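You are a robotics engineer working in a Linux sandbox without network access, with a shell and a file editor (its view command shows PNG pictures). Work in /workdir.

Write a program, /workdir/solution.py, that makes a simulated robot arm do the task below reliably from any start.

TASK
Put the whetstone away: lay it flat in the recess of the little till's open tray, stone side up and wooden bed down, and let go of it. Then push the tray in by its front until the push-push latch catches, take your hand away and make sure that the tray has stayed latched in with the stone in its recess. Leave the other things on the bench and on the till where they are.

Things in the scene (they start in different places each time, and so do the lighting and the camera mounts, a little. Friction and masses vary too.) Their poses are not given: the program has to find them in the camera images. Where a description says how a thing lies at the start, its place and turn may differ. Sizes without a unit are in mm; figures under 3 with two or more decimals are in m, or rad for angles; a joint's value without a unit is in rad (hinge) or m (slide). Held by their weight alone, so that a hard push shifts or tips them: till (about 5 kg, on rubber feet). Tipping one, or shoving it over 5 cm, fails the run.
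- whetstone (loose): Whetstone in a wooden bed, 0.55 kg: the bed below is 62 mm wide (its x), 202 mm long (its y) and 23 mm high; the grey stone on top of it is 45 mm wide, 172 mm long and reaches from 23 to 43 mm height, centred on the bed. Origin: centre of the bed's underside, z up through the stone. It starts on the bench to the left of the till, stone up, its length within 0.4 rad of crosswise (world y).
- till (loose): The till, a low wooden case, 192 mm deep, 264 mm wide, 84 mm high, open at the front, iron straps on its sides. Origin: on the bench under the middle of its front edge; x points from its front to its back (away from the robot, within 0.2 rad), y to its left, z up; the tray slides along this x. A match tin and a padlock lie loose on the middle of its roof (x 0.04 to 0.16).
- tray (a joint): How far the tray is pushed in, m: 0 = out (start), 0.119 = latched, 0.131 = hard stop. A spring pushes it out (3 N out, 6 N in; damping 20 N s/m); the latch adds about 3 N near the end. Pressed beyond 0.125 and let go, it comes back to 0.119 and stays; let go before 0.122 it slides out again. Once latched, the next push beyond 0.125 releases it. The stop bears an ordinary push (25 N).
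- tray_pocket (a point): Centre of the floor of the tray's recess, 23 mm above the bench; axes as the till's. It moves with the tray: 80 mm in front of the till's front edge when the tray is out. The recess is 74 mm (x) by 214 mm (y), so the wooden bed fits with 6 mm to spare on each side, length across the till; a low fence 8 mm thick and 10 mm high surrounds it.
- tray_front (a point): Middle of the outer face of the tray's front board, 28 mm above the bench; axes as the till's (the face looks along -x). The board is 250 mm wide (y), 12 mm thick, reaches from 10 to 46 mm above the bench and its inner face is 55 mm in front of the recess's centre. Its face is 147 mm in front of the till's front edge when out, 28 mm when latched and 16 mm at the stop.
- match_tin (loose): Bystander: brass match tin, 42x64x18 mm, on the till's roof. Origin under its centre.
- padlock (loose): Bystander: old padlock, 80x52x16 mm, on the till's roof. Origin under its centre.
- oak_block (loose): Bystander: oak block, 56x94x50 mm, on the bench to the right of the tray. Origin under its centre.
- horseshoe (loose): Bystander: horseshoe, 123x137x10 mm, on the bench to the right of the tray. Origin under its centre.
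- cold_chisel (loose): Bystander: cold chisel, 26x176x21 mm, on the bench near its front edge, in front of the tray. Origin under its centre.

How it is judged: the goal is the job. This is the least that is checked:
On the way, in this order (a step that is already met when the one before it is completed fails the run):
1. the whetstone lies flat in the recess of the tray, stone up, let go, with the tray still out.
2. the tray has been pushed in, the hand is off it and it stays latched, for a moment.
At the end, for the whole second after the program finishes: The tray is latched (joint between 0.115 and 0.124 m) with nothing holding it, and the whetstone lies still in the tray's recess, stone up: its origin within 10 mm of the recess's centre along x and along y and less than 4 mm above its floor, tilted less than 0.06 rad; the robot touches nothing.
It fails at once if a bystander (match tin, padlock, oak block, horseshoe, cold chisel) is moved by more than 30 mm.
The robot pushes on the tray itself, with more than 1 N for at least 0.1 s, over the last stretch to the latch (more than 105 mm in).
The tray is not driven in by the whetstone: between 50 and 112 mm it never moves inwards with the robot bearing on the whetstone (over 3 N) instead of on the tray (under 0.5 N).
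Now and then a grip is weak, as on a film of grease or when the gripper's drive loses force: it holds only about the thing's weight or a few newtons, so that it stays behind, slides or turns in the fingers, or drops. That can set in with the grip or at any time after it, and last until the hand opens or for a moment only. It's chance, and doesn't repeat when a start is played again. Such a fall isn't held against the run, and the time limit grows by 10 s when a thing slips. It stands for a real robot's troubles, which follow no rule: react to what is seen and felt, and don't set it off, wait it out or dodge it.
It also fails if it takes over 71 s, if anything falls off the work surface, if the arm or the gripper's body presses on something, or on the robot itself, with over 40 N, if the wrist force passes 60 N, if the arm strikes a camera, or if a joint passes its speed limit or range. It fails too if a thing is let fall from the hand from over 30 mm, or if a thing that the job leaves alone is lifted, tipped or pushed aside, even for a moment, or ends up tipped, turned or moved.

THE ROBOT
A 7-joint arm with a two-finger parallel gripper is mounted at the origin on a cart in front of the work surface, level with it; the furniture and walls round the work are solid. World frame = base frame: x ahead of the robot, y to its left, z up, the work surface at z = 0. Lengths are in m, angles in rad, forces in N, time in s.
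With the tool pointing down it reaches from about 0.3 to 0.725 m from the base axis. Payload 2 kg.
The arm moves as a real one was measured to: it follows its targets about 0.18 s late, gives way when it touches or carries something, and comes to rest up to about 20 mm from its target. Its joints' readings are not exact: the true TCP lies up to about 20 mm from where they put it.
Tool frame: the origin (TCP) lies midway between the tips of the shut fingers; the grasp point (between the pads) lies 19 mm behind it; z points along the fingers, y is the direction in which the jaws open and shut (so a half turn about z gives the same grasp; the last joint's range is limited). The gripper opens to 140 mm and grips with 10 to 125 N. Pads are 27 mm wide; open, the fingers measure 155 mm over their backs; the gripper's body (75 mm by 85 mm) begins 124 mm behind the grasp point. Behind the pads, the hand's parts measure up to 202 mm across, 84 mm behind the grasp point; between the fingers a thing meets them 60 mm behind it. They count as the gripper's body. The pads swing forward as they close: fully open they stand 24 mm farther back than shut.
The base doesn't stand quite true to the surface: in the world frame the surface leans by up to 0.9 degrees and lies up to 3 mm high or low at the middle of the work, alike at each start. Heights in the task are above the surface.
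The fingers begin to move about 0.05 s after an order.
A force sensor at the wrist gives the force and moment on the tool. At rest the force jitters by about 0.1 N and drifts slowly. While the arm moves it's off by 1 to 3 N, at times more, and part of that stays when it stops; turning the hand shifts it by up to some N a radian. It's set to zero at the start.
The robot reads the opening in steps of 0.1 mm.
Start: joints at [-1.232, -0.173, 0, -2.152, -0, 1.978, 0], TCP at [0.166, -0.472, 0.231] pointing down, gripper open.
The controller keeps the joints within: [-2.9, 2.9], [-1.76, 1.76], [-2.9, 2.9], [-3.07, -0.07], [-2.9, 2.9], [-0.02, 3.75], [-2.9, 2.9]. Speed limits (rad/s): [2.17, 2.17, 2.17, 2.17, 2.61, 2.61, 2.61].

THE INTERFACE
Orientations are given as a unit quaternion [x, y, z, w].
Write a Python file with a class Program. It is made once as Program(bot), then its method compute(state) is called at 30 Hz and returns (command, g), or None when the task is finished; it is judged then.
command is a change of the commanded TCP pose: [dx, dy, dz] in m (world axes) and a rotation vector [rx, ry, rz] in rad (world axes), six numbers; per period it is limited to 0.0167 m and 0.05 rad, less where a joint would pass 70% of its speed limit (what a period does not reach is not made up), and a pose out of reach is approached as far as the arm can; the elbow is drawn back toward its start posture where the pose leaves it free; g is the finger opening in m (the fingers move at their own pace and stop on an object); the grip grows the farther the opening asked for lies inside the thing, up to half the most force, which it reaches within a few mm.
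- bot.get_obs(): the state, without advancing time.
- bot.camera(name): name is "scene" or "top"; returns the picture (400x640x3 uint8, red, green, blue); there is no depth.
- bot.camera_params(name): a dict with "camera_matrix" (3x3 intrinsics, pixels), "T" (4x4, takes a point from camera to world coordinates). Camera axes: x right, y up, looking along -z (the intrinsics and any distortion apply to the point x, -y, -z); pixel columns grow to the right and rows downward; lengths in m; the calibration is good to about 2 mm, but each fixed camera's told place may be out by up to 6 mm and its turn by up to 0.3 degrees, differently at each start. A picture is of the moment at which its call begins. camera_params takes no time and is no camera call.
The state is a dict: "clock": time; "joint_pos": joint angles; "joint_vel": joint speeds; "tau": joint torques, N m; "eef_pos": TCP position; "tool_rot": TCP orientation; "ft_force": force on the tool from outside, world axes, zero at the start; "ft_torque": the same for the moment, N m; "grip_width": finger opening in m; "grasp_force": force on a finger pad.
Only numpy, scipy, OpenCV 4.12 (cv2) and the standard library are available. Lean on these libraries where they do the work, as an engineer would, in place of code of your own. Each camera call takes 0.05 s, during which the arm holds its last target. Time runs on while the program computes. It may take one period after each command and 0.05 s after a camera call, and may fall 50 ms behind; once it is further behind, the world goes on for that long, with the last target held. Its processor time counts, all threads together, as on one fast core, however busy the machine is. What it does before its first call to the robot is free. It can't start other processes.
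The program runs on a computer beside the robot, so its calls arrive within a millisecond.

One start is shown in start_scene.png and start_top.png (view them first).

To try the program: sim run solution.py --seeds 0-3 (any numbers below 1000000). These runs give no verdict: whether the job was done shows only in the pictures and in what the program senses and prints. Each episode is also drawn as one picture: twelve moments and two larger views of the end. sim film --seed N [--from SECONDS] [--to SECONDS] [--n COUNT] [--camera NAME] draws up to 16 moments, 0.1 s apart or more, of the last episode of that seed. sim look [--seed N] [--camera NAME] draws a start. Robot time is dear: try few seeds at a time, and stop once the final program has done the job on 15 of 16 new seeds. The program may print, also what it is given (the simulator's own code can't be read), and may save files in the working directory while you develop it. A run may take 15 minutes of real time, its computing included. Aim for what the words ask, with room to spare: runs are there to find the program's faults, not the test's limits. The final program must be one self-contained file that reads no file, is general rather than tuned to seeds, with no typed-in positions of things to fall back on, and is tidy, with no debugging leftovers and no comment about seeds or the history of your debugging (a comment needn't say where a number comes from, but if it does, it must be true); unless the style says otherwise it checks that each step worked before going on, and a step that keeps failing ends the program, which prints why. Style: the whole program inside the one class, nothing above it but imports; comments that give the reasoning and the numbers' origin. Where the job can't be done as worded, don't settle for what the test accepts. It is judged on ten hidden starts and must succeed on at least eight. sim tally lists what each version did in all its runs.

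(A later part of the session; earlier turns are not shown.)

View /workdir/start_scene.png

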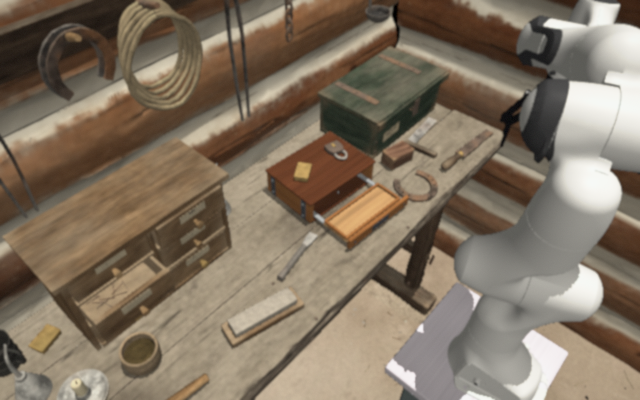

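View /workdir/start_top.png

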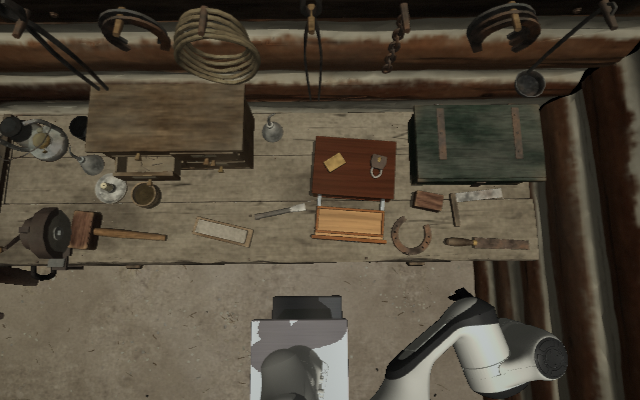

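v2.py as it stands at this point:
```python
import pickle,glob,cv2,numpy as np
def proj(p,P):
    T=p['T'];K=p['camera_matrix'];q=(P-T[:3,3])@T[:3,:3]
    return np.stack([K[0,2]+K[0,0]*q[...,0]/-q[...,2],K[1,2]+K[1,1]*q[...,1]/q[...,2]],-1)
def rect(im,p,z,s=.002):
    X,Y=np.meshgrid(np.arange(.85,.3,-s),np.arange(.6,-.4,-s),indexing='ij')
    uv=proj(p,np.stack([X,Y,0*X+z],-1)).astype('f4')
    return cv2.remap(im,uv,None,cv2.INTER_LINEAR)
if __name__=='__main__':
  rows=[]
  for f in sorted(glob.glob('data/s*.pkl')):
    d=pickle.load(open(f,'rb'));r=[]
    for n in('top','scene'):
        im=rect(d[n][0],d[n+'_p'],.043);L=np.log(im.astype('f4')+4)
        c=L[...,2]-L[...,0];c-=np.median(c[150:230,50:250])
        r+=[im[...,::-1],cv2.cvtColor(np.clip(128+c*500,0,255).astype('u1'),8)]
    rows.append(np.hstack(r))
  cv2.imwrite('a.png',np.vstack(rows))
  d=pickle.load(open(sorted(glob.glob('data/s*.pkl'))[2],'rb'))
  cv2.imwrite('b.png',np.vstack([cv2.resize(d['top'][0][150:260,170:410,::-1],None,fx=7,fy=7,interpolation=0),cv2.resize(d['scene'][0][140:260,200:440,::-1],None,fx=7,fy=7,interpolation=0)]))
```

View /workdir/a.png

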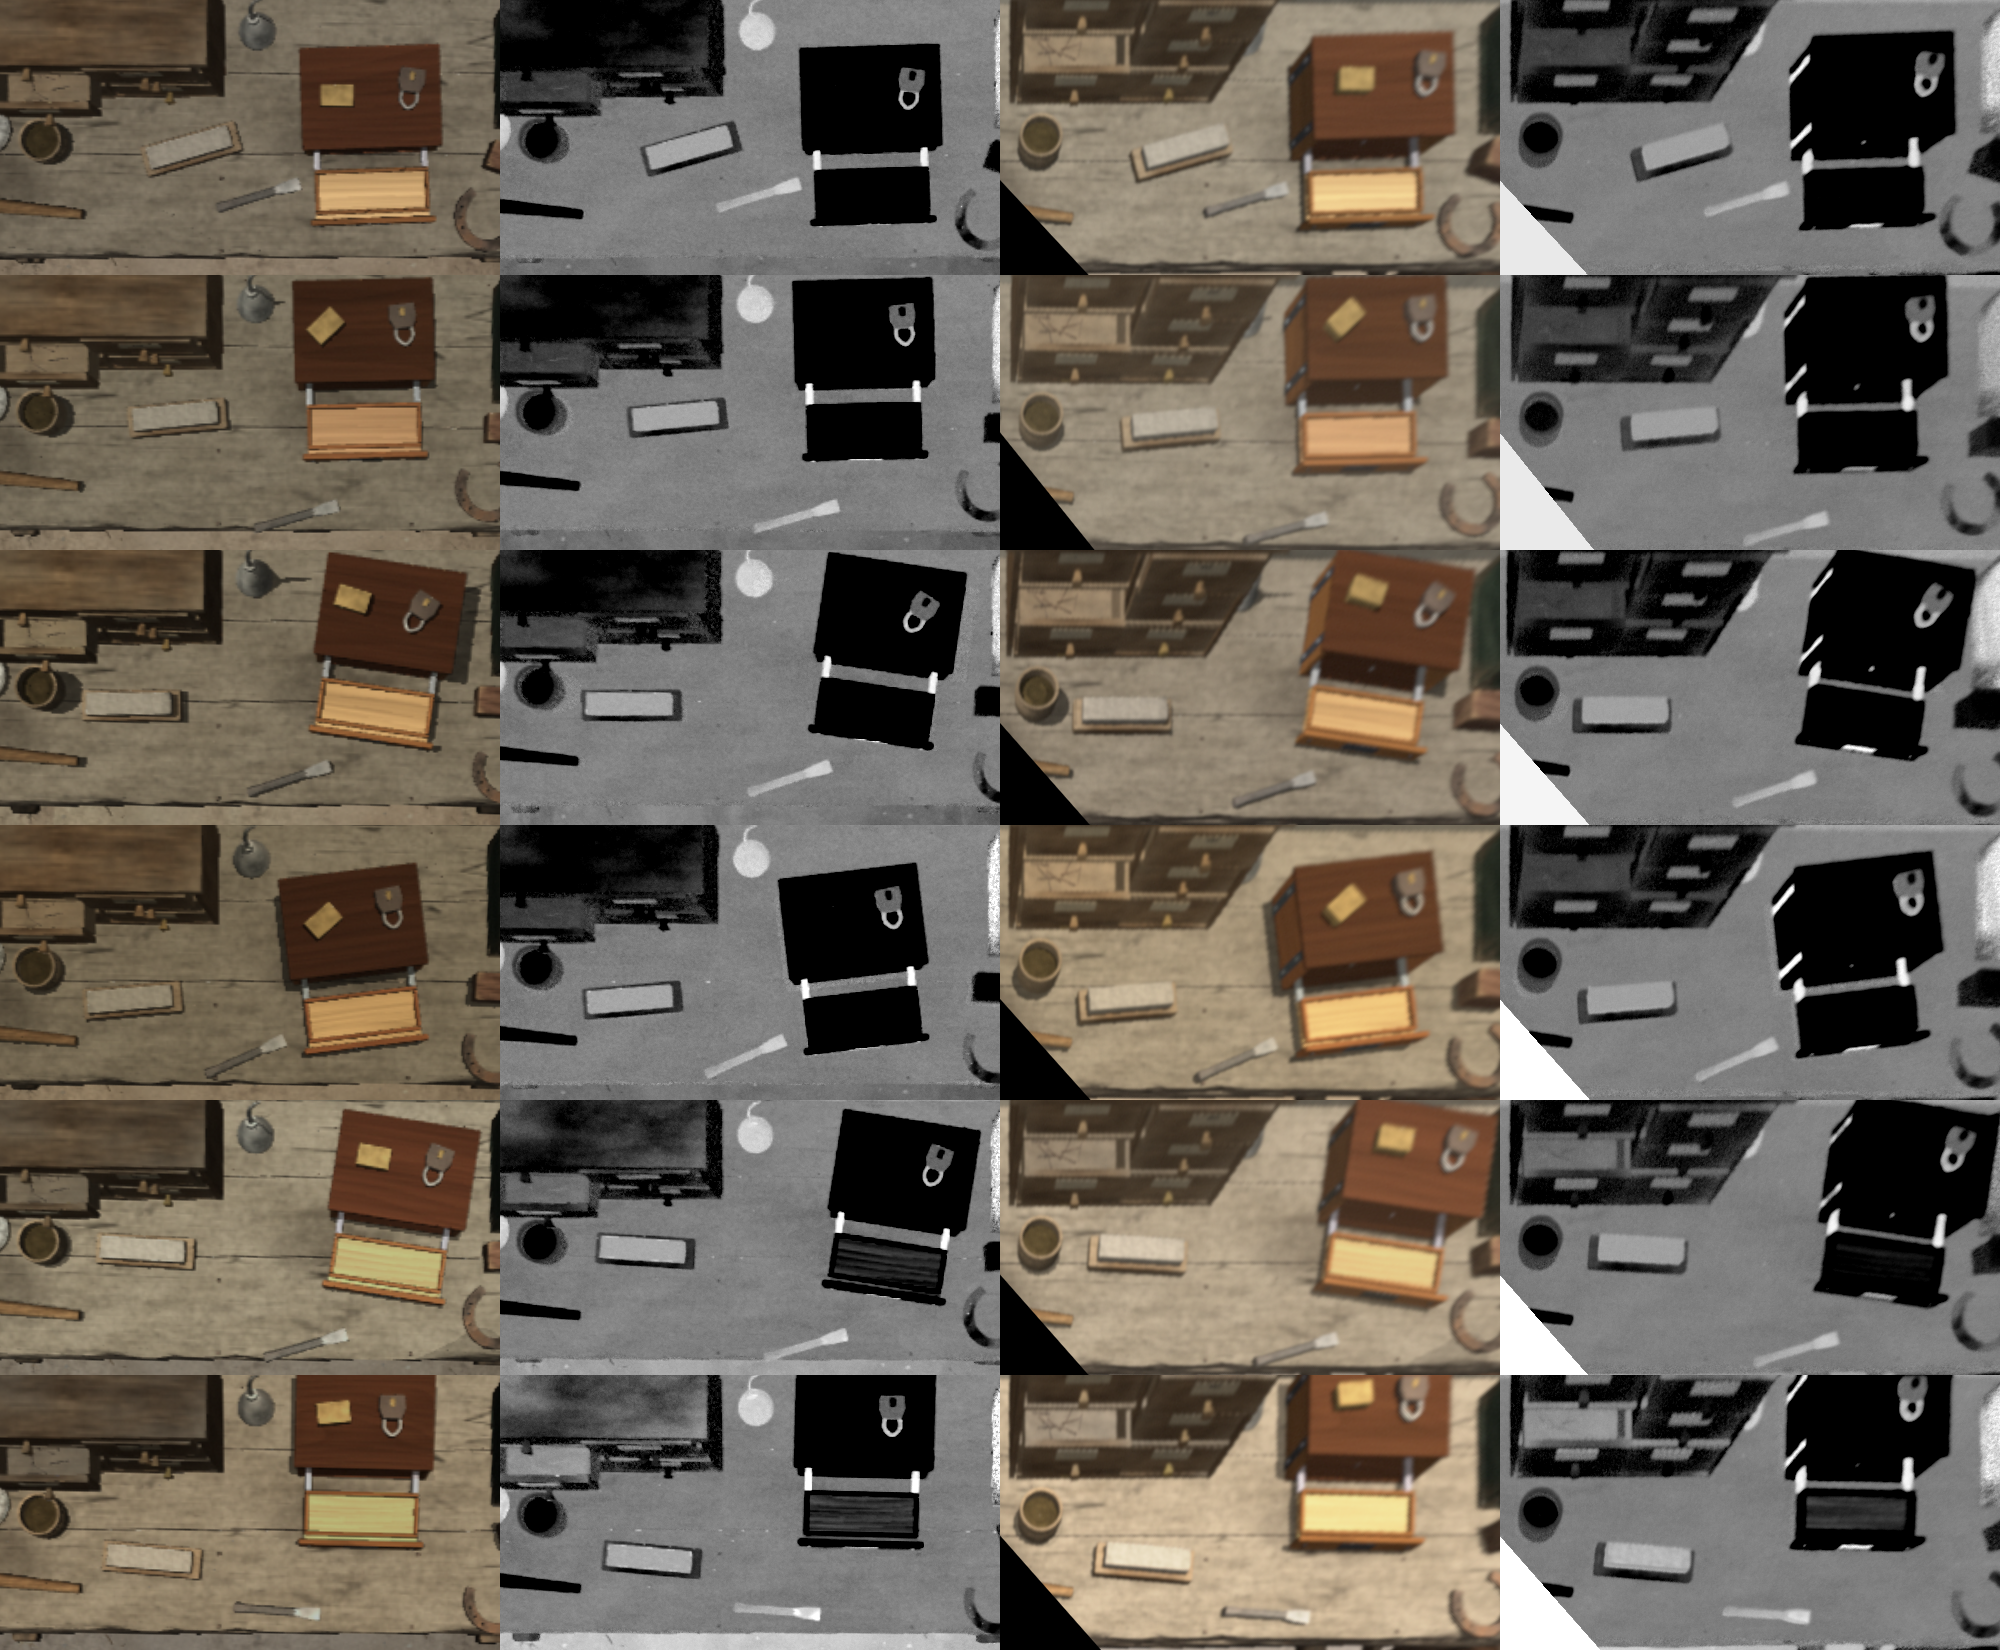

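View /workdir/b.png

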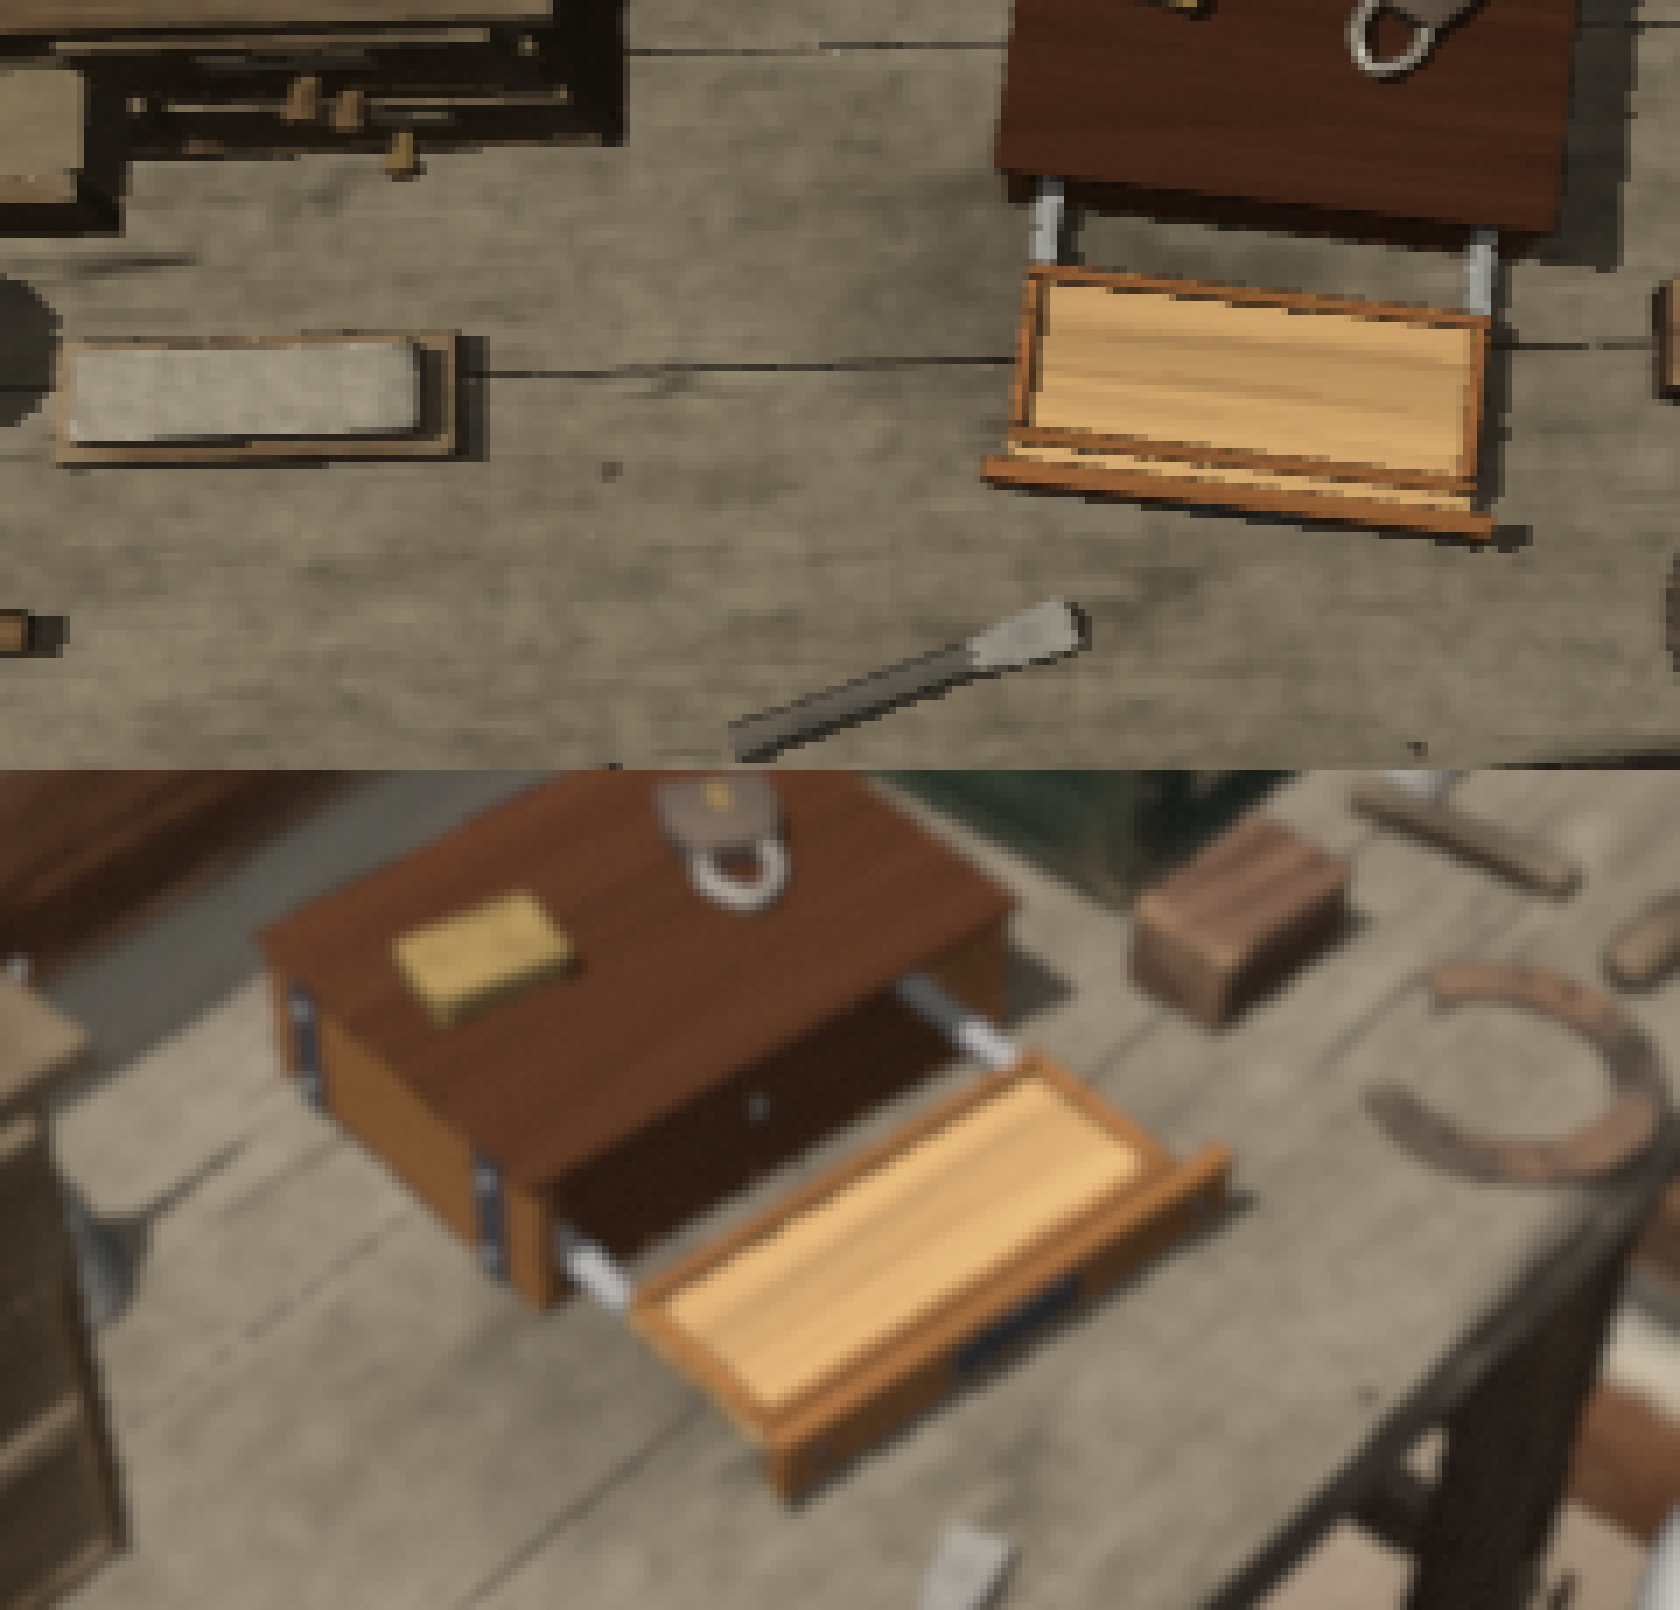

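```bash
cd /workdir; cat > v3.py <<'E'
import pickle,glob,cv2,numpy as np
from v2 import rect
np.set_printoptions(precision=2,suppress=True,linewidth=200)
rows=[]
for f in sorted(glob.glob('data/s*.pkl')):
    d=pickle.load(open(f,'rb'))
    for n in('top','scene'):
        im=rect(d[n][0],d[n+'_p'],.043);L=np.log(im.astype('f4')+4)
        c=L[...,2]-L[...,0];m=np.median(c[150:230,50:250]);c-=m
        h,e=np.histogram(c[110:200,70:260],np.arange(-.3,.3,.03));print(n,m.round(2),h, np.percentile(c[140:220,320:420],[10,30,50]),np.median(im[150:230,50:250],(0,1)))
    L=np.log(d['scene'][0].astype('f4')+4);c=L[...,2]-L[...,0]-m
    rows.append(cv2.resize(np.clip(200+c*170,0,255).astype('u1')[110:380,170:490],None,fx=2,fy=2))
cv2.imwrite('b.png',np.vstack([np.hstack(rows[i:i+3]) for i in (0,3)]))
E
python3 v3.py
```

View /workdir/b.png

```text
top -0.25 [  47  147  162  147  265  210  179  179  238 7402 6127  139 1762   85   11    0    0    0    0] [-0.64 -0.38 -0.33] [115. 105.  89.]
scene -0.21 [  14   82  142  141  179  364  127  116  148 7775 5783  456 1710   63    0    0    0    0    0] [-0.54 -0.46 -0.32] [152. 141. 122.]
top -0.27 [  28   83  143  113  292  231  184  171  217 7162 6609  127 1734    3    0    0    0    0    0] [-0.59 -0.37 -0.35] [116. 107.  88.]
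scene -0.21 [   0    0   26  138  238  353  285  165  217 8256 5267 1022 1133    0    0    0    0    0    0] [-0.54 -0.36 -0.35] [152. 141. 122.]
top -0.29 [  34   80  127  104  294  210  192  145  258 8063 5682  152 1737   18    0    0    0    0    0] [-0.62 -0.38 -0.36] [123. 111.  91.]
scene -0.23 [  97  119  142  156  177  330  142  134  170 8611 4847  552 1619    0    0    0    0    0    0] [-0.64 -0.41 -0.38] [147. 134. 115.]
top -0.34 [  27   98  164  148  350  208  187  193  214 7979 5648  148 1713   20    3    0    0    0    0] [-0.64 -0.42 -0.37] [114. 101.  79.]
scene -0.31 [  16  123  146  139  153  333  137  155  166 8167 5404  729 1432    0    0    0    0    0    0] [-0.57 -0.47 -0.34] [168. 150. 121.]
top -0.27 [  85  106  170  154  322  209  159  185  221 7573 6056   99 1590  140   16    0    0    0    0] [-0.6  -0.21 -0.17] [147. 135. 111.]
scene -0.26 [   2   63  161  197  171  381  170  159  181 8018 5429  421 1747    0    0    0    0    0    0] [-0.55 -0.31 -0.25] [178. 161. 136.]
top -0.33 [  34   89  118  138  307  197  162  136  204 7667 6177  118 1338  385   23    2    0    0    0] [-0.55 -0.15 -0.01] [144. 128. 103.]
scene -0.29 [   9   51   73   62   89  262  135   92   91 8968 5117  207  508 1359   77    0    0    0    0] [-0.64 -0.17 -0.01] [204. 182. 151.]
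```

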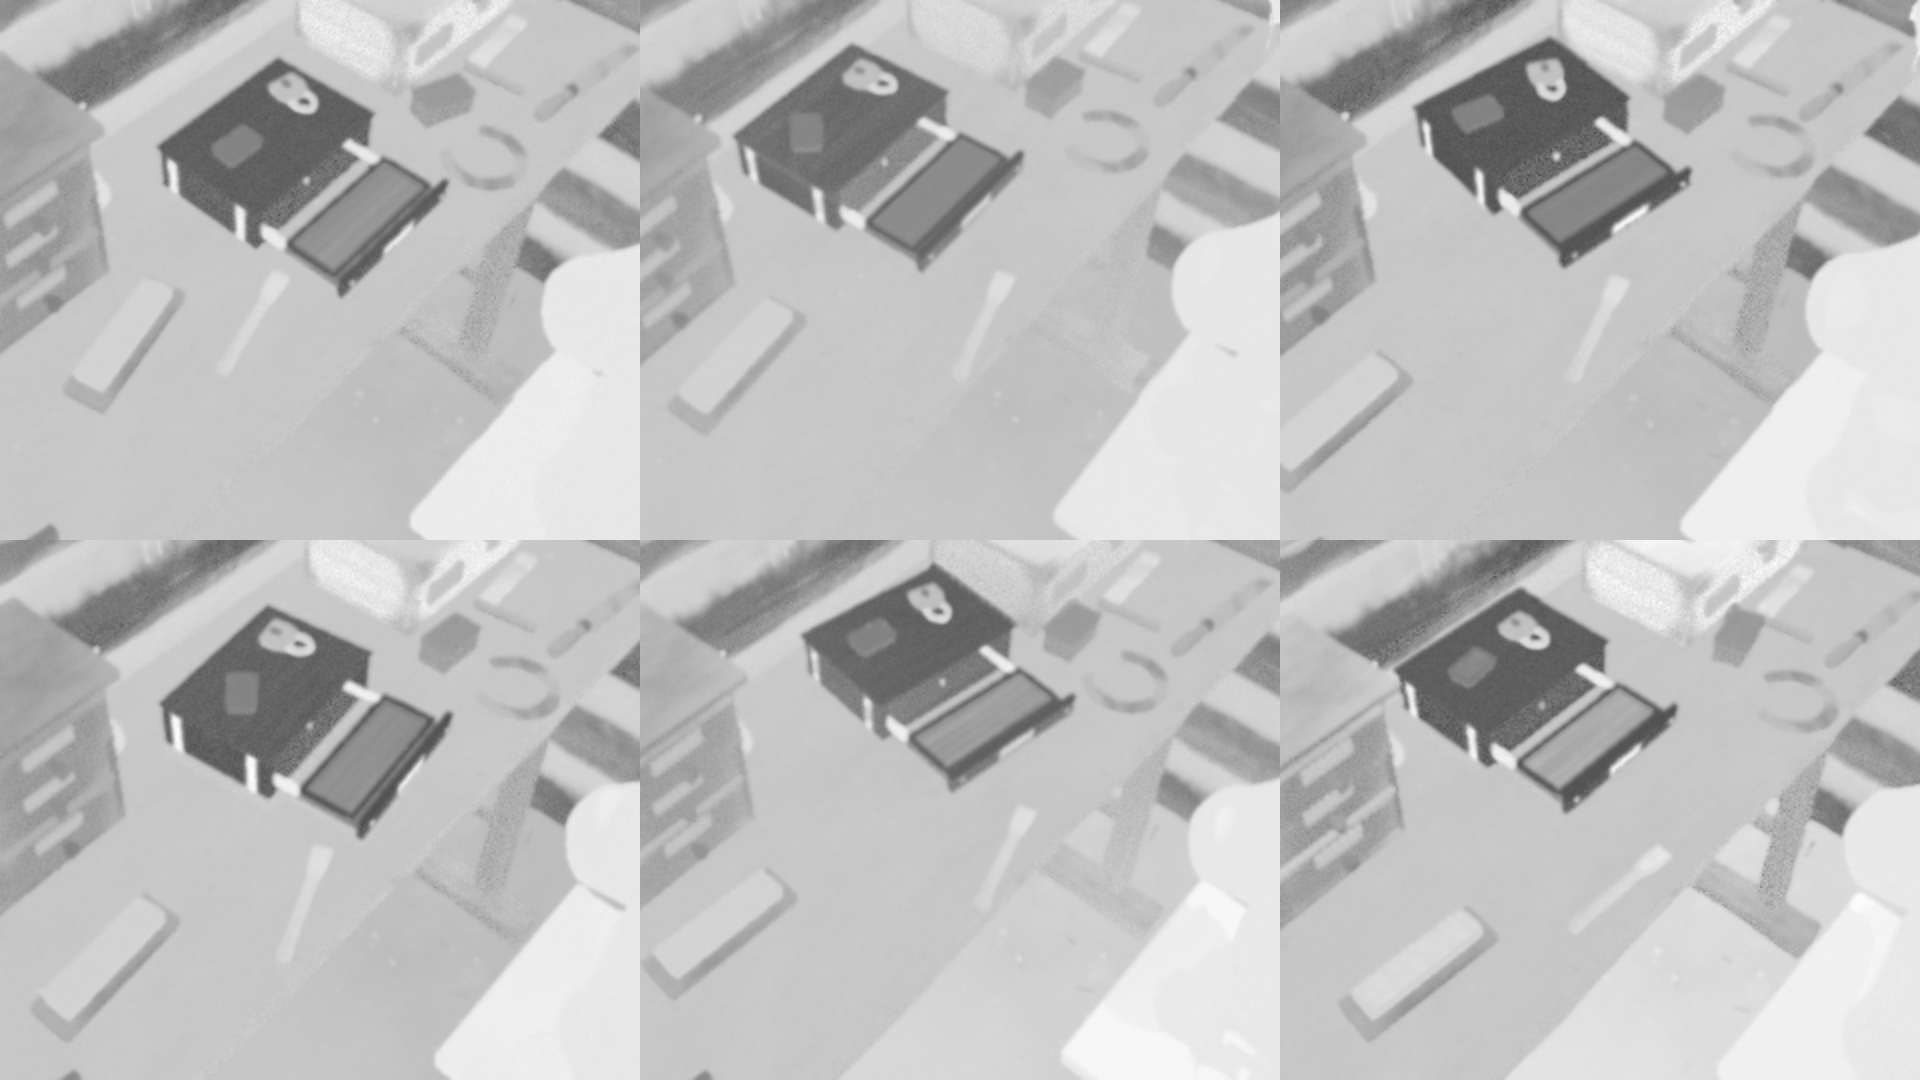

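```bash
cd /workdir; cat > head.py <<'E'
import itertools

import cv2
import numpy as np
from scipy.optimize import differential_evolution
from scipy.spatial.transform import Rotation


class Program:
E
cat > vis.py <<'E'
    # Boxes are (low corner, high corner) in their owner's frame, from the task's sizes.
    STONE = ((-.0225, -.086, .023), (.0225, .086, .043))
    BED = ((-.031, -.101, 0), (.031, .101, .023))
    CASE = ((0, -.132, 0), (.192, .132, .084))
    FENCE = ((-.125, -.115, .023), (-.035, .115, .033))
    BOARD = ((-.147, -.125, .010), (-.135, .125, .046))
    POCKET = np.array([-.080, 0, .023])
    CAMERAS = ("top", "scene")

    # ------------------------------------------------------------------ seeing

    def picture(self, name):
        """log(blue / red) of a new picture, the bench's own value taken off."""
        rgb = cv2.log(self.bot.camera(name).astype(np.float32) + 4)
        tint = rgb[..., 2] - rgb[..., 0]
        if name not in self.bench_tint:
            self.bench_tint[name] = float(np.median(self.sample(tint, self.project(name, self.grid(0)))))
        return tint - self.bench_tint[name]

    @staticmethod
    def greyness(tint):
        return np.interp(tint, [-.14, .07, .14, .22], [0, 1, 1, 0]).astype(np.float32)

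    @staticmethod
    def redness(tint):
        return np.clip(tint / -.55, 0, 1)

    def project(self, name, points):
        matrix, mount = self.cams[name]
        local = (points - mount[:3, 3]) @ mount[:3, :3] * [1, -1, -1]
        return local[..., :2] / local[..., 2:] @ matrix[:2, :2].T + matrix[:2, 2]

    @staticmethod
    def sample(image, pixels):
        return cv2.remap(image, pixels.astype(np.float32), None, cv2.INTER_LINEAR)

    CELL = .004

    def grid(self, height):
        x, y = np.mgrid[.36:.84:self.CELL, -.44:.60:self.CELL]
        return np.dstack([x, y, np.full_like(x, height)])

    def footprint(self, yaw, *boxes, grow=0.):
        """Mask of boxes seen from above, turned by yaw about the middle cell."""
        reach = max(np.hypot(*np.abs(box).max(0)[:2]) for box in boxes) + .02
        cells = int(reach / self.CELL)
        x, y = np.mgrid[-cells:cells + 1, -cells:cells + 1] * self.CELL
        u, v = np.cos(yaw) * x + np.sin(yaw) * y, np.cos(yaw) * y - np.sin(yaw) * x
        return np.any([(u > lo[0] - grow) & (u < hi[0] + grow) & (v > lo[1] - grow) & (v < hi[1] + grow)
                       for lo, hi in boxes], axis=0).astype(np.float32)

    def search(self, feature, height, boxes, yaws):
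        """Rough pose at which the top view shows the feature on the boxes and not round them."""
        grid = self.grid(height)
        plan = self.sample(feature, self.project("top", grid))
        found = []
        for yaw in yaws:
            inside = self.footprint(yaw, *boxes)
            ring = self.footprint(yaw, *boxes, grow=.010) - inside
            match = cv2.filter2D(plan, -1, inside / inside.sum() - ring / ring.sum(), borderType=cv2.BORDER_CONSTANT)
            _, best, _, (col, row) = cv2.minMaxLoc(match)
            found.append((best, yaw, *grid[row, col, :2]))
        best, yaw, x, y = max(found)
        return (Rotation.from_euler("z", yaw), np.array([x, y, 0])), best

    def outline(self, name, pose, boxes):
        """Points (own frame) on the joint silhouette of boxes, and its outward normals in the picture."""
        turn, place = pose
        eye = turn.inv().apply(self.cams[name][1][:3, 3] - place)
        points, normals = [], []
        covered = np.zeros((400, 640), np.uint8)
        for box in np.array(boxes):
            corners = np.array(list(itertools.product(*box.T)))
            pixels = self.project(name, turn.apply(corners) + place)
            hull = cv2.convexHull(pixels.astype(np.float32), returnPoints=False).ravel()
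            cv2.fillConvexPoly(covered, np.round(pixels[hull] * 16).astype(np.int32), 1, shift=4)
            for a, b in zip(hull, np.roll(hull, 1)):
                count = int(np.linalg.norm(pixels[b] - pixels[a]) / 2.5)
                normal = (pixels[b] - pixels[a])[::-1] * [1, -1]
                normal *= np.sign(normal @ (pixels[a] - pixels.mean(0))) / np.linalg.norm(normal)
                points += list(np.linspace(corners[a], corners[b], count + 2)[1:-1])
                normals += [normal] * count
        points, normals = np.array(points), np.array(normals)
        beyond = self.project(name, turn.apply(points) + place) + 2.5 * normals
        free = self.sample(covered, beyond[None])[0] == 0
        return points[free], normals[free]

    def fit(self, features, pose, boxes, span, keep=None):
        """Pose near the given one whose silhouette has the feature inside and not outside."""
        turn, place = pose
        outlines = {name: self.outline(name, pose, boxes) for name in features}
        if keep:
            outlines = {name: (p[keep(p)], n[keep(p)]) for name, (p, n) in outlines.items()}
        span = np.array(span, float)
        free = span > 0

        def poses(values):
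            change = np.zeros((values.shape[1], 6))
            change[:, free] = values.T
            return turn * Rotation.from_rotvec(change[:, 3:]), place + turn.apply(change[:, :3])

        def cost(values):
            turns, places = poses(values)
            contrast = []
            for name, (points, normals) in outlines.items():
                pixels = self.project(name, points @ turns.as_matrix().transpose(0, 2, 1) + places[:, None])
                contrast += [self.sample(features[name], pixels - gap * normals).mean(1)
                             - self.sample(features[name], pixels + gap * normals).mean(1) for gap in (.7, 1.8)]
            return -np.mean(contrast, axis=0)

        result = differential_evolution(cost, np.c_[-span[free], span[free]], popsize=16, maxiter=45, tol=.001,
                                        vectorized=True, updating="deferred", polish=False, rng=0)
        turns, places = poses(result.x[:, None])
        return (turns[0], places[0]), -result.fun

E
cat > v4.py <<'E'
import pickle,glob,time
exec(open('head.py').read()+open('vis.py').read())
np.set_printoptions(precision=4,suppress=True,linewidth=200)
class Bot:
    def __init__(s,d): s.d=d
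    def camera(s,n): return s.d[n][0]
def draw(P,n,im,items,c,half=(60,80),k=5):
    u,v=P.project(n,c).astype(int);o=np.array([u-half[1],v-half[0]])
    cr=cv2.resize(cv2.getRectSubPix(im,(2*half[1]+1,2*half[0]+1),(float(u),float(v)))[...,::-1],None,fx=k,fy=k,interpolation=cv2.INTER_CUBIC)
    for pose,boxes in items:
        p,_=P.outline(n,pose,boxes)
        for q in P.project(n,pose[0].apply(p)+pose[1]): cv2.circle(cr,tuple(np.round((q-o+.5)*k-.5).astype(int).tolist()),1,(0,255,0),-1)
    return cr
if __name__=='__main__':
  rows=[]
  for f in sorted(glob.glob('data/s*.pkl')):
    d=pickle.load(open(f,'rb'));P=Program();P.bot=Bot(d);P.bench_tint={}
    P.cams={n:(d[n+'_p']['camera_matrix'],d[n+'_p']['T']) for n in P.CAMERAS}
    t=time.process_time()
    T={n:P.picture(n) for n in P.CAMERAS}
    B=[P.CASE,P.FENCE,P.BOARD]
    till,s=P.search(P.redness(T['top']),.055,B,np.arange(-.28,.3,.07))
    st,s2=P.search(P.greyness(T['top']),.043,[P.STONE],np.arange(-1.57,1.57,.1))
    print(till[1],s,st[1],s2,time.process_time()-t);r=[]
    for n in P.CAMERAS:
        t=time.process_time()
        a,sa=P.fit({n:P.redness(T[n])},till,B,[.025,.025,0,0,0,.08])
        a2,sa2=P.fit({n:P.redness(T[n])},a,[P.FENCE,P.BOARD],[.005,.005,0,0,0,.02])
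        b,sb=P.fit({n:P.greyness(T[n])},st,[P.STONE],[.025,.025,0,0,0,.12])
        print(' ',n,a[0].apply(P.POCKET)+a[1],a[0].as_rotvec()[2].round(4),round(sa,2),'|',a2[0].apply(P.POCKET)+a2[1],a2[0].as_rotvec()[2].round(4),'|',b[1],b[0].as_rotvec()[2].round(3),round(sb,2),round(time.process_time()-t,2))
        r+=[draw(P,n,d[n][0],[(a,B)],a[1]+[0,0,.04],(62,75),4),draw(P,n,d[n][0],[(b,[P.STONE])],b[1]+[0,0,.04],(62,45),4)]
    rows.append(np.hstack(r))
  cv2.imwrite('a.png',np.vstack(rows[:3]));cv2.imwrite('b.png',np.vstack(rows[3:]))
E
python3 v4.py
```

View /workdir/a.png

```text
[ 0.548 -0.136  0.   ] 0.42145636677742004 [0.556 0.22  0.   ] 0.6674151420593262 0.10316809800000004
  top [ 0.4722 -0.144   0.023 ] 0.0316 0.78 | [ 0.4715 -0.144   0.023 ] 0.033 | [0.5571 0.2241 0.    ] 0.274 0.68 0.05
  scene [ 0.4769 -0.1411  0.023 ] 0.0252 0.58 | [ 0.4756 -0.1386  0.023 ] 0.0383 | [0.5649 0.2257 0.    ] 0.284 0.49 0.05
[ 0.604 -0.124  0.   ] 0.4137146472930908 [0.568 0.248 0.   ] 0.6998724937438965 0.09477921600000005
  top [ 0.5493 -0.1285  0.023 ] 0.0246 0.59 | [ 0.5525 -0.1282  0.023 ] 0.0247 | [0.5697 0.251  0.    ] 0.095 0.72 0.07
  scene [ 0.5398 -0.1271  0.023 ] 0.0148 0.5 | [ 0.5392 -0.1254  0.023 ] 0.0244 | [0.5604 0.2496 0.    ] 0.096 0.45 0.04
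[ 0.612 -0.156  0.   ] 0.43173307180404663 [0.544 0.34  0.   ] 0.6775661110877991 0.09157231500000007
  top [ 0.5398 -0.1504  0.023 ] -0.1488 0.77 | [ 0.5387 -0.1502  0.023 ] -0.1484 | [0.5441 0.3443 0.    ] -0.005 0.72 0.05
  scene [ 0.5298 -0.1386  0.023 ] -0.1624 0.59 | [ 0.5286 -0.1377  0.023 ] -0.1479 | [0.5373 0.3497 0.    ] -0.004 0.52 0.04
[ 0.548 -0.112  0.   ] 0.4606615900993347 [ 0.752 -0.42   0.   ] 0.7602888345718384 0.0820981919999999
  top [ 0.4744 -0.1244  0.023 ] 0.1197 0.81 | [ 0.474  -0.1243  0.023 ] 0.1204 | [ 0.7421 -0.4245  0.    ] -1.574 0.29 0.05
  scene [ 0.4801 -0.1271  0.023 ] 0.1163 0.56 | [ 0.4797 -0.1249  0.023 ] 0.125 | [ 0.7303 -0.4156  0.    ] -1.514 0.1 0.05
[ 0.58 -0.18  0.  ] 0.41733428835868835 [0.552 0.316 0.   ] 0.7420116662979126 0.08556880300000014
  top [ 0.5251 -0.1754  0.023 ] -0.158 0.74 | [ 0.527  -0.1756  0.023 ] -0.157 | [0.5528 0.3161 0.    ] -0.065 0.69 0.05
  scene [ 0.5081 -0.1747  0.023 ] -0.1771 0.19 | [ 0.5034 -0.1727  0.023 ] -0.1574 | [0.5584 0.3159 0.    ] -0.056 0.52 0.06
[ 0.648 -0.12   0.   ] 0.5050528049468994 [0.484 0.3   0.   ] 0.7281096577644348 0.08809940399999983
  top [ 0.577 -0.122  0.023] -0.029 0.79 | [ 0.576  -0.1217  0.023 ] -0.024 | [0.4845 0.3034 0.    ] -0.092 0.72 0.05
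  scene [ 0.5866 -0.1244  0.023 ] -0.0258 0.57 | [ 0.5841 -0.1224  0.023 ] -0.0167 | [0.4925 0.3034 0.    ] -0.087 0.52 0.05
```

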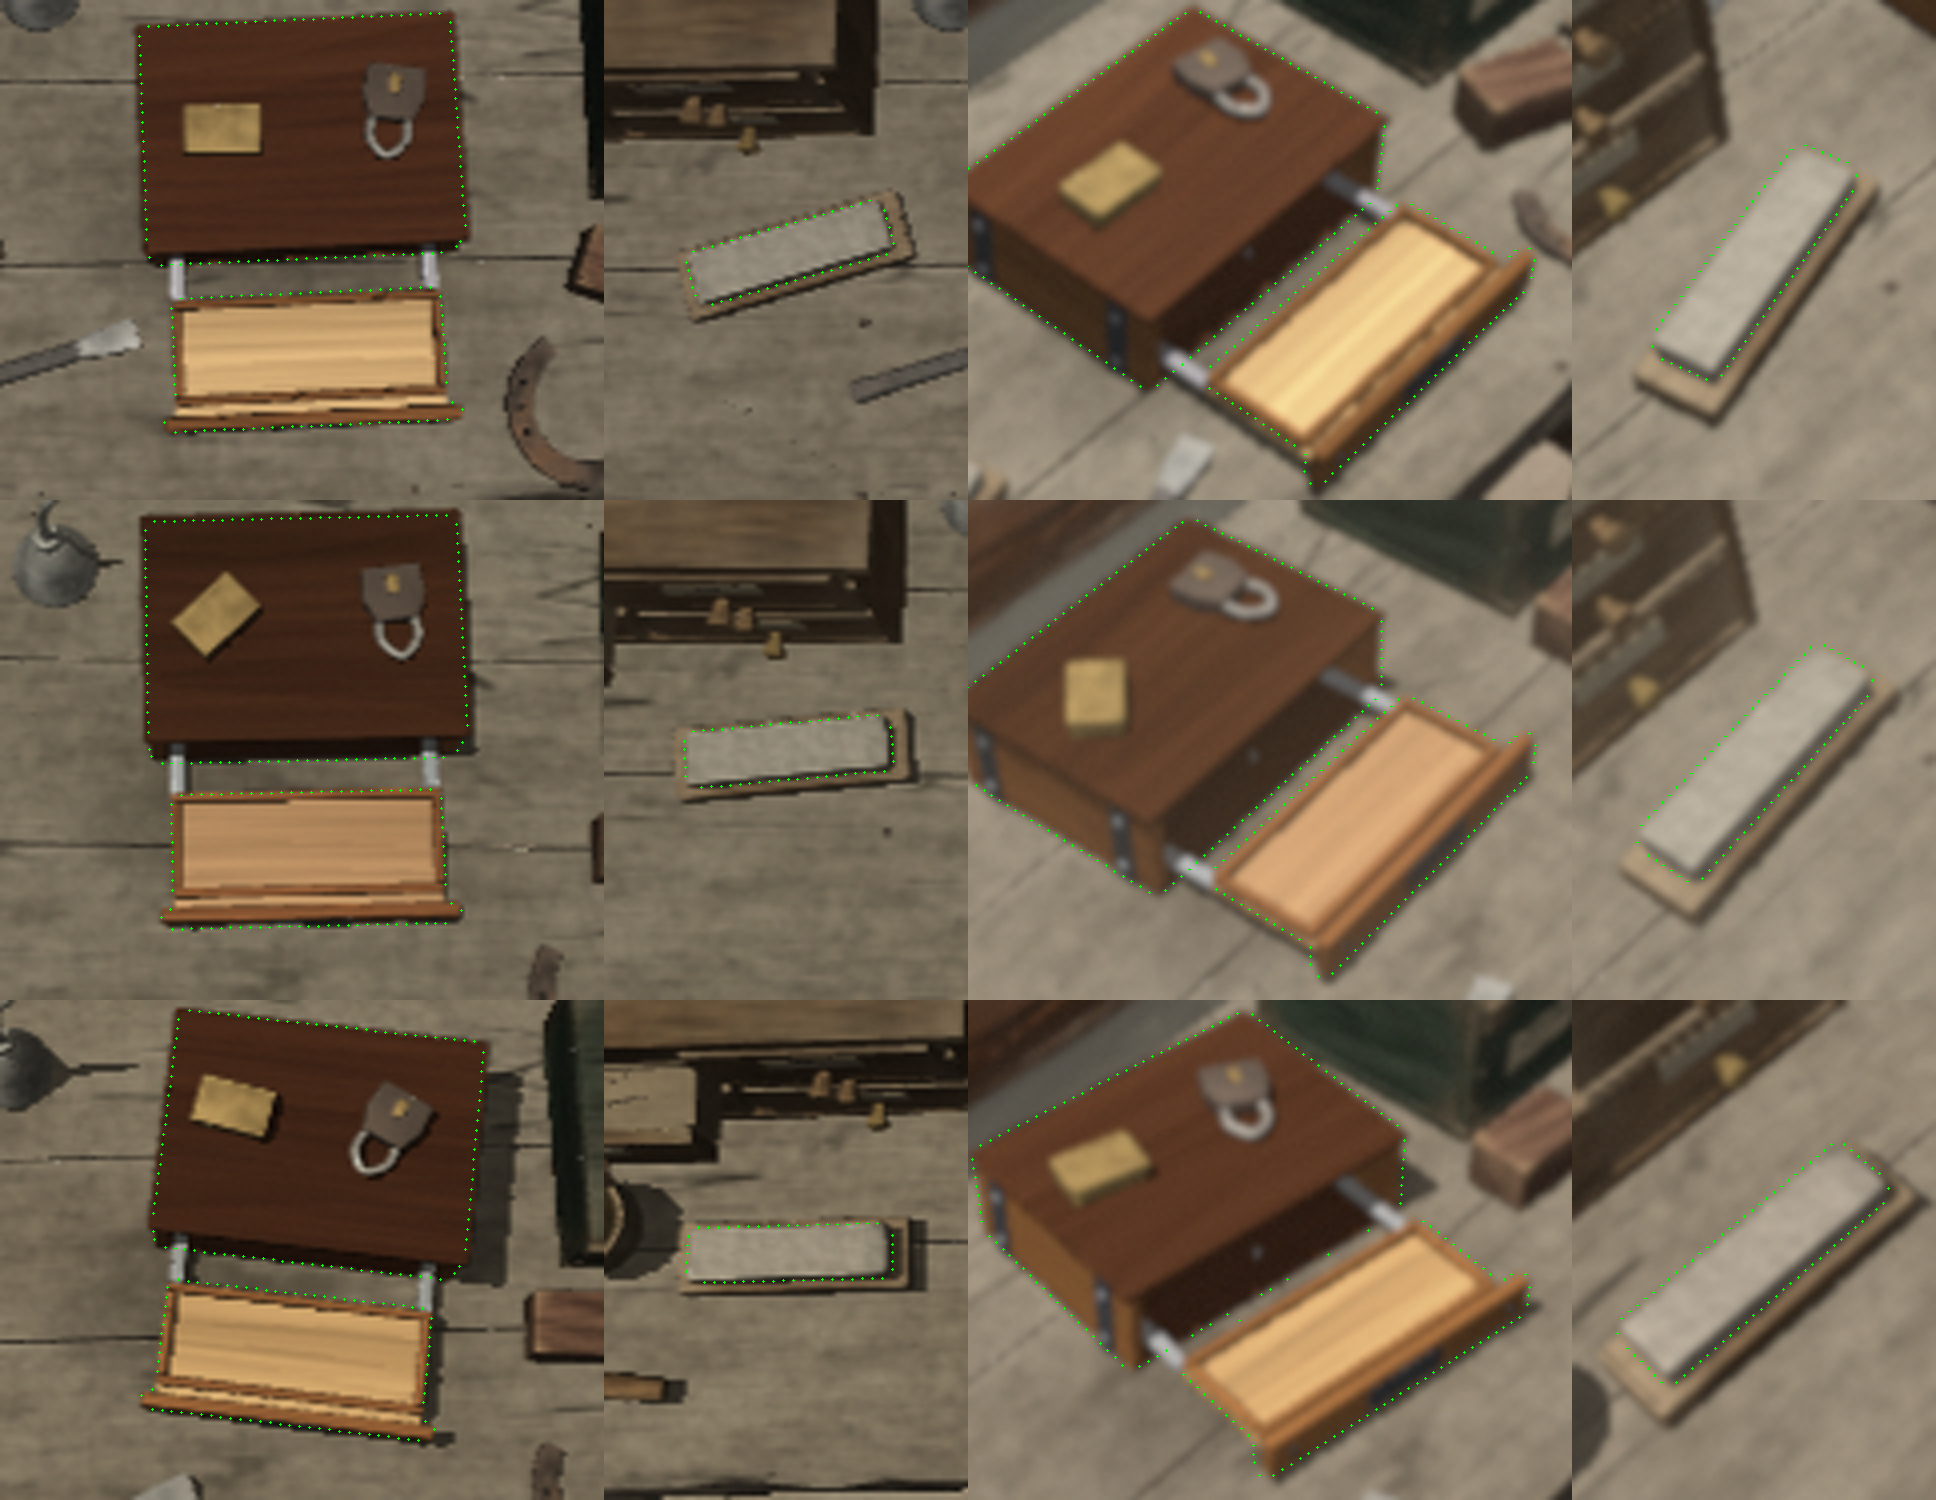

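```bash
cd /workdir; python3 - <<'E'
s=open('vis.py').read()
a=s.index('    def search(');b=s.index('    def outline(')
s=s[:a]+'''    def search(self, layers, yaws):
        """Rough flat pose at which, in the top view, every layer's mask covers its colour."""
        plans = [self.sample(colour.astype(np.float32), self.project("top", self.grid(height)))
                 for colour, height, _ in layers]
        found = []
        for yaw in yaws:
            masks = [mask(yaw) for _, _, mask in layers]
            match = np.prod([cv2.filter2D(plan, -1, mask / mask.sum(), borderType=cv2.BORDER_CONSTANT)
                             for plan, mask in zip(plans, masks)], axis=0)
            _, best, _, (col, row) = cv2.minMaxLoc(match)
            found.append((best, yaw, row, col))
        best, yaw, row, col = max(found)
        return (Rotation.from_euler("z", yaw), self.grid(0)[row, col]), best

'''+s[b:]
s=s.replace('.36:.84','.36:.90')
s+='''    def find_till(self, tints):
        """The till's pose as each camera sees it."""
        top, parts = tints["top"], (self.CASE, self.FENCE, self.BOARD)
        pose, match = self.search([
            (top < -.3, .084, lambda yaw: self.footprint(yaw, self.CASE)),
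            (top < -.1, .033, lambda yaw: self.footprint(yaw, self.FENCE, self.BOARD)),
            (top > -.1, .033, lambda yaw: self.footprint(yaw, self.FENCE, grow=.02) - self.footprint(yaw, self.FENCE)),
        ], np.linspace(-.28, .28, 9))
        self.note('till', match)
        poses = {}
        for name in self.CAMERAS:
            pose, contrast = self.fit({name: self.redness(tints[name])}, pose, parts, [.025, .025, 0, 0, 0, .08])
            self.note(name, contrast, pose[0].apply(self.POCKET) + pose[1], pose[0].as_rotvec()[2])
            eye = pose[0].inv().apply(self.cams[name][1][:3, 3] - pose[1]) - self.POCKET
            half = np.array([.037, .107, 0])
            low = self.POCKET - half + .010 * np.maximum(-half - eye, 0) / eye[2] * [1, 1, 0]
            high = self.POCKET + half - .010 * np.maximum(eye - half, 0) / eye[2] * [1, 1, 0]
            pose, contrast = self.fit({name: tints[name]}, pose, [(low, high)], [.005, .005, 0, 0, 0, .025])
            self.note(name, contrast, pose[0].apply(self.POCKET) + pose[1], pose[0].as_rotvec()[2])
            poses[name] = pose
        return poses

    def search_stone(self, tint):
        return self.search([
            ((tint > .035) & (tint < .14), .043, lambda yaw: self.footprint(yaw, self.STONE)),
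            (tint < -.05, .023, lambda yaw: self.footprint(yaw, self.BED) * (1 - self.footprint(yaw, self.STONE, self.BED) + 1 - self.footprint(yaw, self.STONE))),
        ], np.arange(-np.pi / 2, np.pi / 2, .1))

'''
s=s.replace("self.footprint(yaw, self.BED) * (1 - self.footprint(yaw, self.STONE, self.BED) + 1 - self.footprint(yaw, self.STONE))","self.footprint(yaw, self.STONE, grow=.009) - self.footprint(yaw, self.STONE)")
s=s.replace("+ .02\n","+ .03\n")
open('vis.py','w').write(s)
s=open('v4.py').read()
a=s.index("    B=[P.CASE")
s=s[:a]+'''    P.note=print
    tl=P.find_till(T);st,m=P.search_stone(T['top']);print('stone',st[1],m,time.process_time()-t)
'''
open('v4.py','w').write(s)
E
python3 v4.py
```

```text
till 0.5735521912574768
top 0.7797349095344543 [ 0.4722 -0.1441  0.023 ] 0.03271924375951473
top 0.26532816886901855 [ 0.4711 -0.1444  0.023 ] 0.030260680977419446
scene 0.5768331289291382 [ 0.4769 -0.1412  0.023 ] 0.02473184535208407
scene 0.15942883491516113 [ 0.4753 -0.1401  0.023 ] 0.029552518554829273
stone [0.556 0.224 0.   ] 0.5989656448364258 0.277167637
till 0.5822102427482605
top 0.7817952632904053 [ 0.5531 -0.1279  0.023 ] 0.024280235392996202
top 0.24975140392780304 [ 0.5518 -0.1288  0.023 ] 0.025815771896991205
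scene 0.4976491332054138 [ 0.5396 -0.1269  0.023 ] 0.01317327561707983
scene 0.12653398513793945 [ 0.5399 -0.1279  0.023 ] 0.020141880660080286
stone [0.568 0.252 0.   ] 0.6166054606437683 0.2612806799999998
till 0.5760911107063293
top 0.765894889831543 [ 0.5398 -0.1504  0.023 ] -0.14920957377388067
top 0.2631843388080597 [ 0.538  -0.1503  0.023 ] -0.15215820721086615
scene 0.610862672328949 [ 0.5291 -0.1382  0.023 ] -0.1635924482244617
scene 0.16247747838497162 [ 0.528  -0.1393  0.023 ] -0.15793614919887414
stone [0.544 0.344 0.   ] 0.6521463990211487 0.2589376000000001
till 0.5768731236457825
top 0.8102226257324219 [ 0.4744 -0.1244  0.023 ] 0.12022147093796466
top 0.26809877157211304 [ 0.4736 -0.1252  0.023 ] 0.11883717526801822
scene 0.5573521852493286 [ 0.48   -0.1269  0.023 ] 0.11431883570210606
scene 0.19127805531024933 [ 0.4793 -0.1268  0.023 ] 0.11893646971118653
stone [0.504 0.344 0.   ] 0.650648832321167 0.2566589680000002
till 0.636452853679657
top 0.8160108327865601 [ 0.5272 -0.1755  0.023 ] -0.15763221781612688
top 0.39591771364212036 [ 0.5264 -0.1762  0.023 ] -0.15754966491003014
scene 0.5150105357170105 [ 0.5348 -0.1794  0.023 ] -0.16456617615661473
scene 0.1946740746498108 [ 0.5332 -0.1781  0.023 ] -0.14130514170572875
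stone [0.552 0.316 0.   ] 0.6827722787857056 0.2720886349999998
till 0.6285154819488525
top 0.7916157245635986 [ 0.577  -0.1219  0.023 ] -0.029258855288997382
top 0.4532437324523926 [ 0.5763 -0.1223  0.023 ] -0.020187104677457816
scene 0.5700151920318604 [ 0.5866 -0.1245  0.023 ] -0.02526868514903886
scene 0.27049630880355835 [ 0.5834 -0.1224  0.023 ] -0.023227916394570915
stone [0.484 0.304 0.   ] 0.6778786182403564 0.287374131
```

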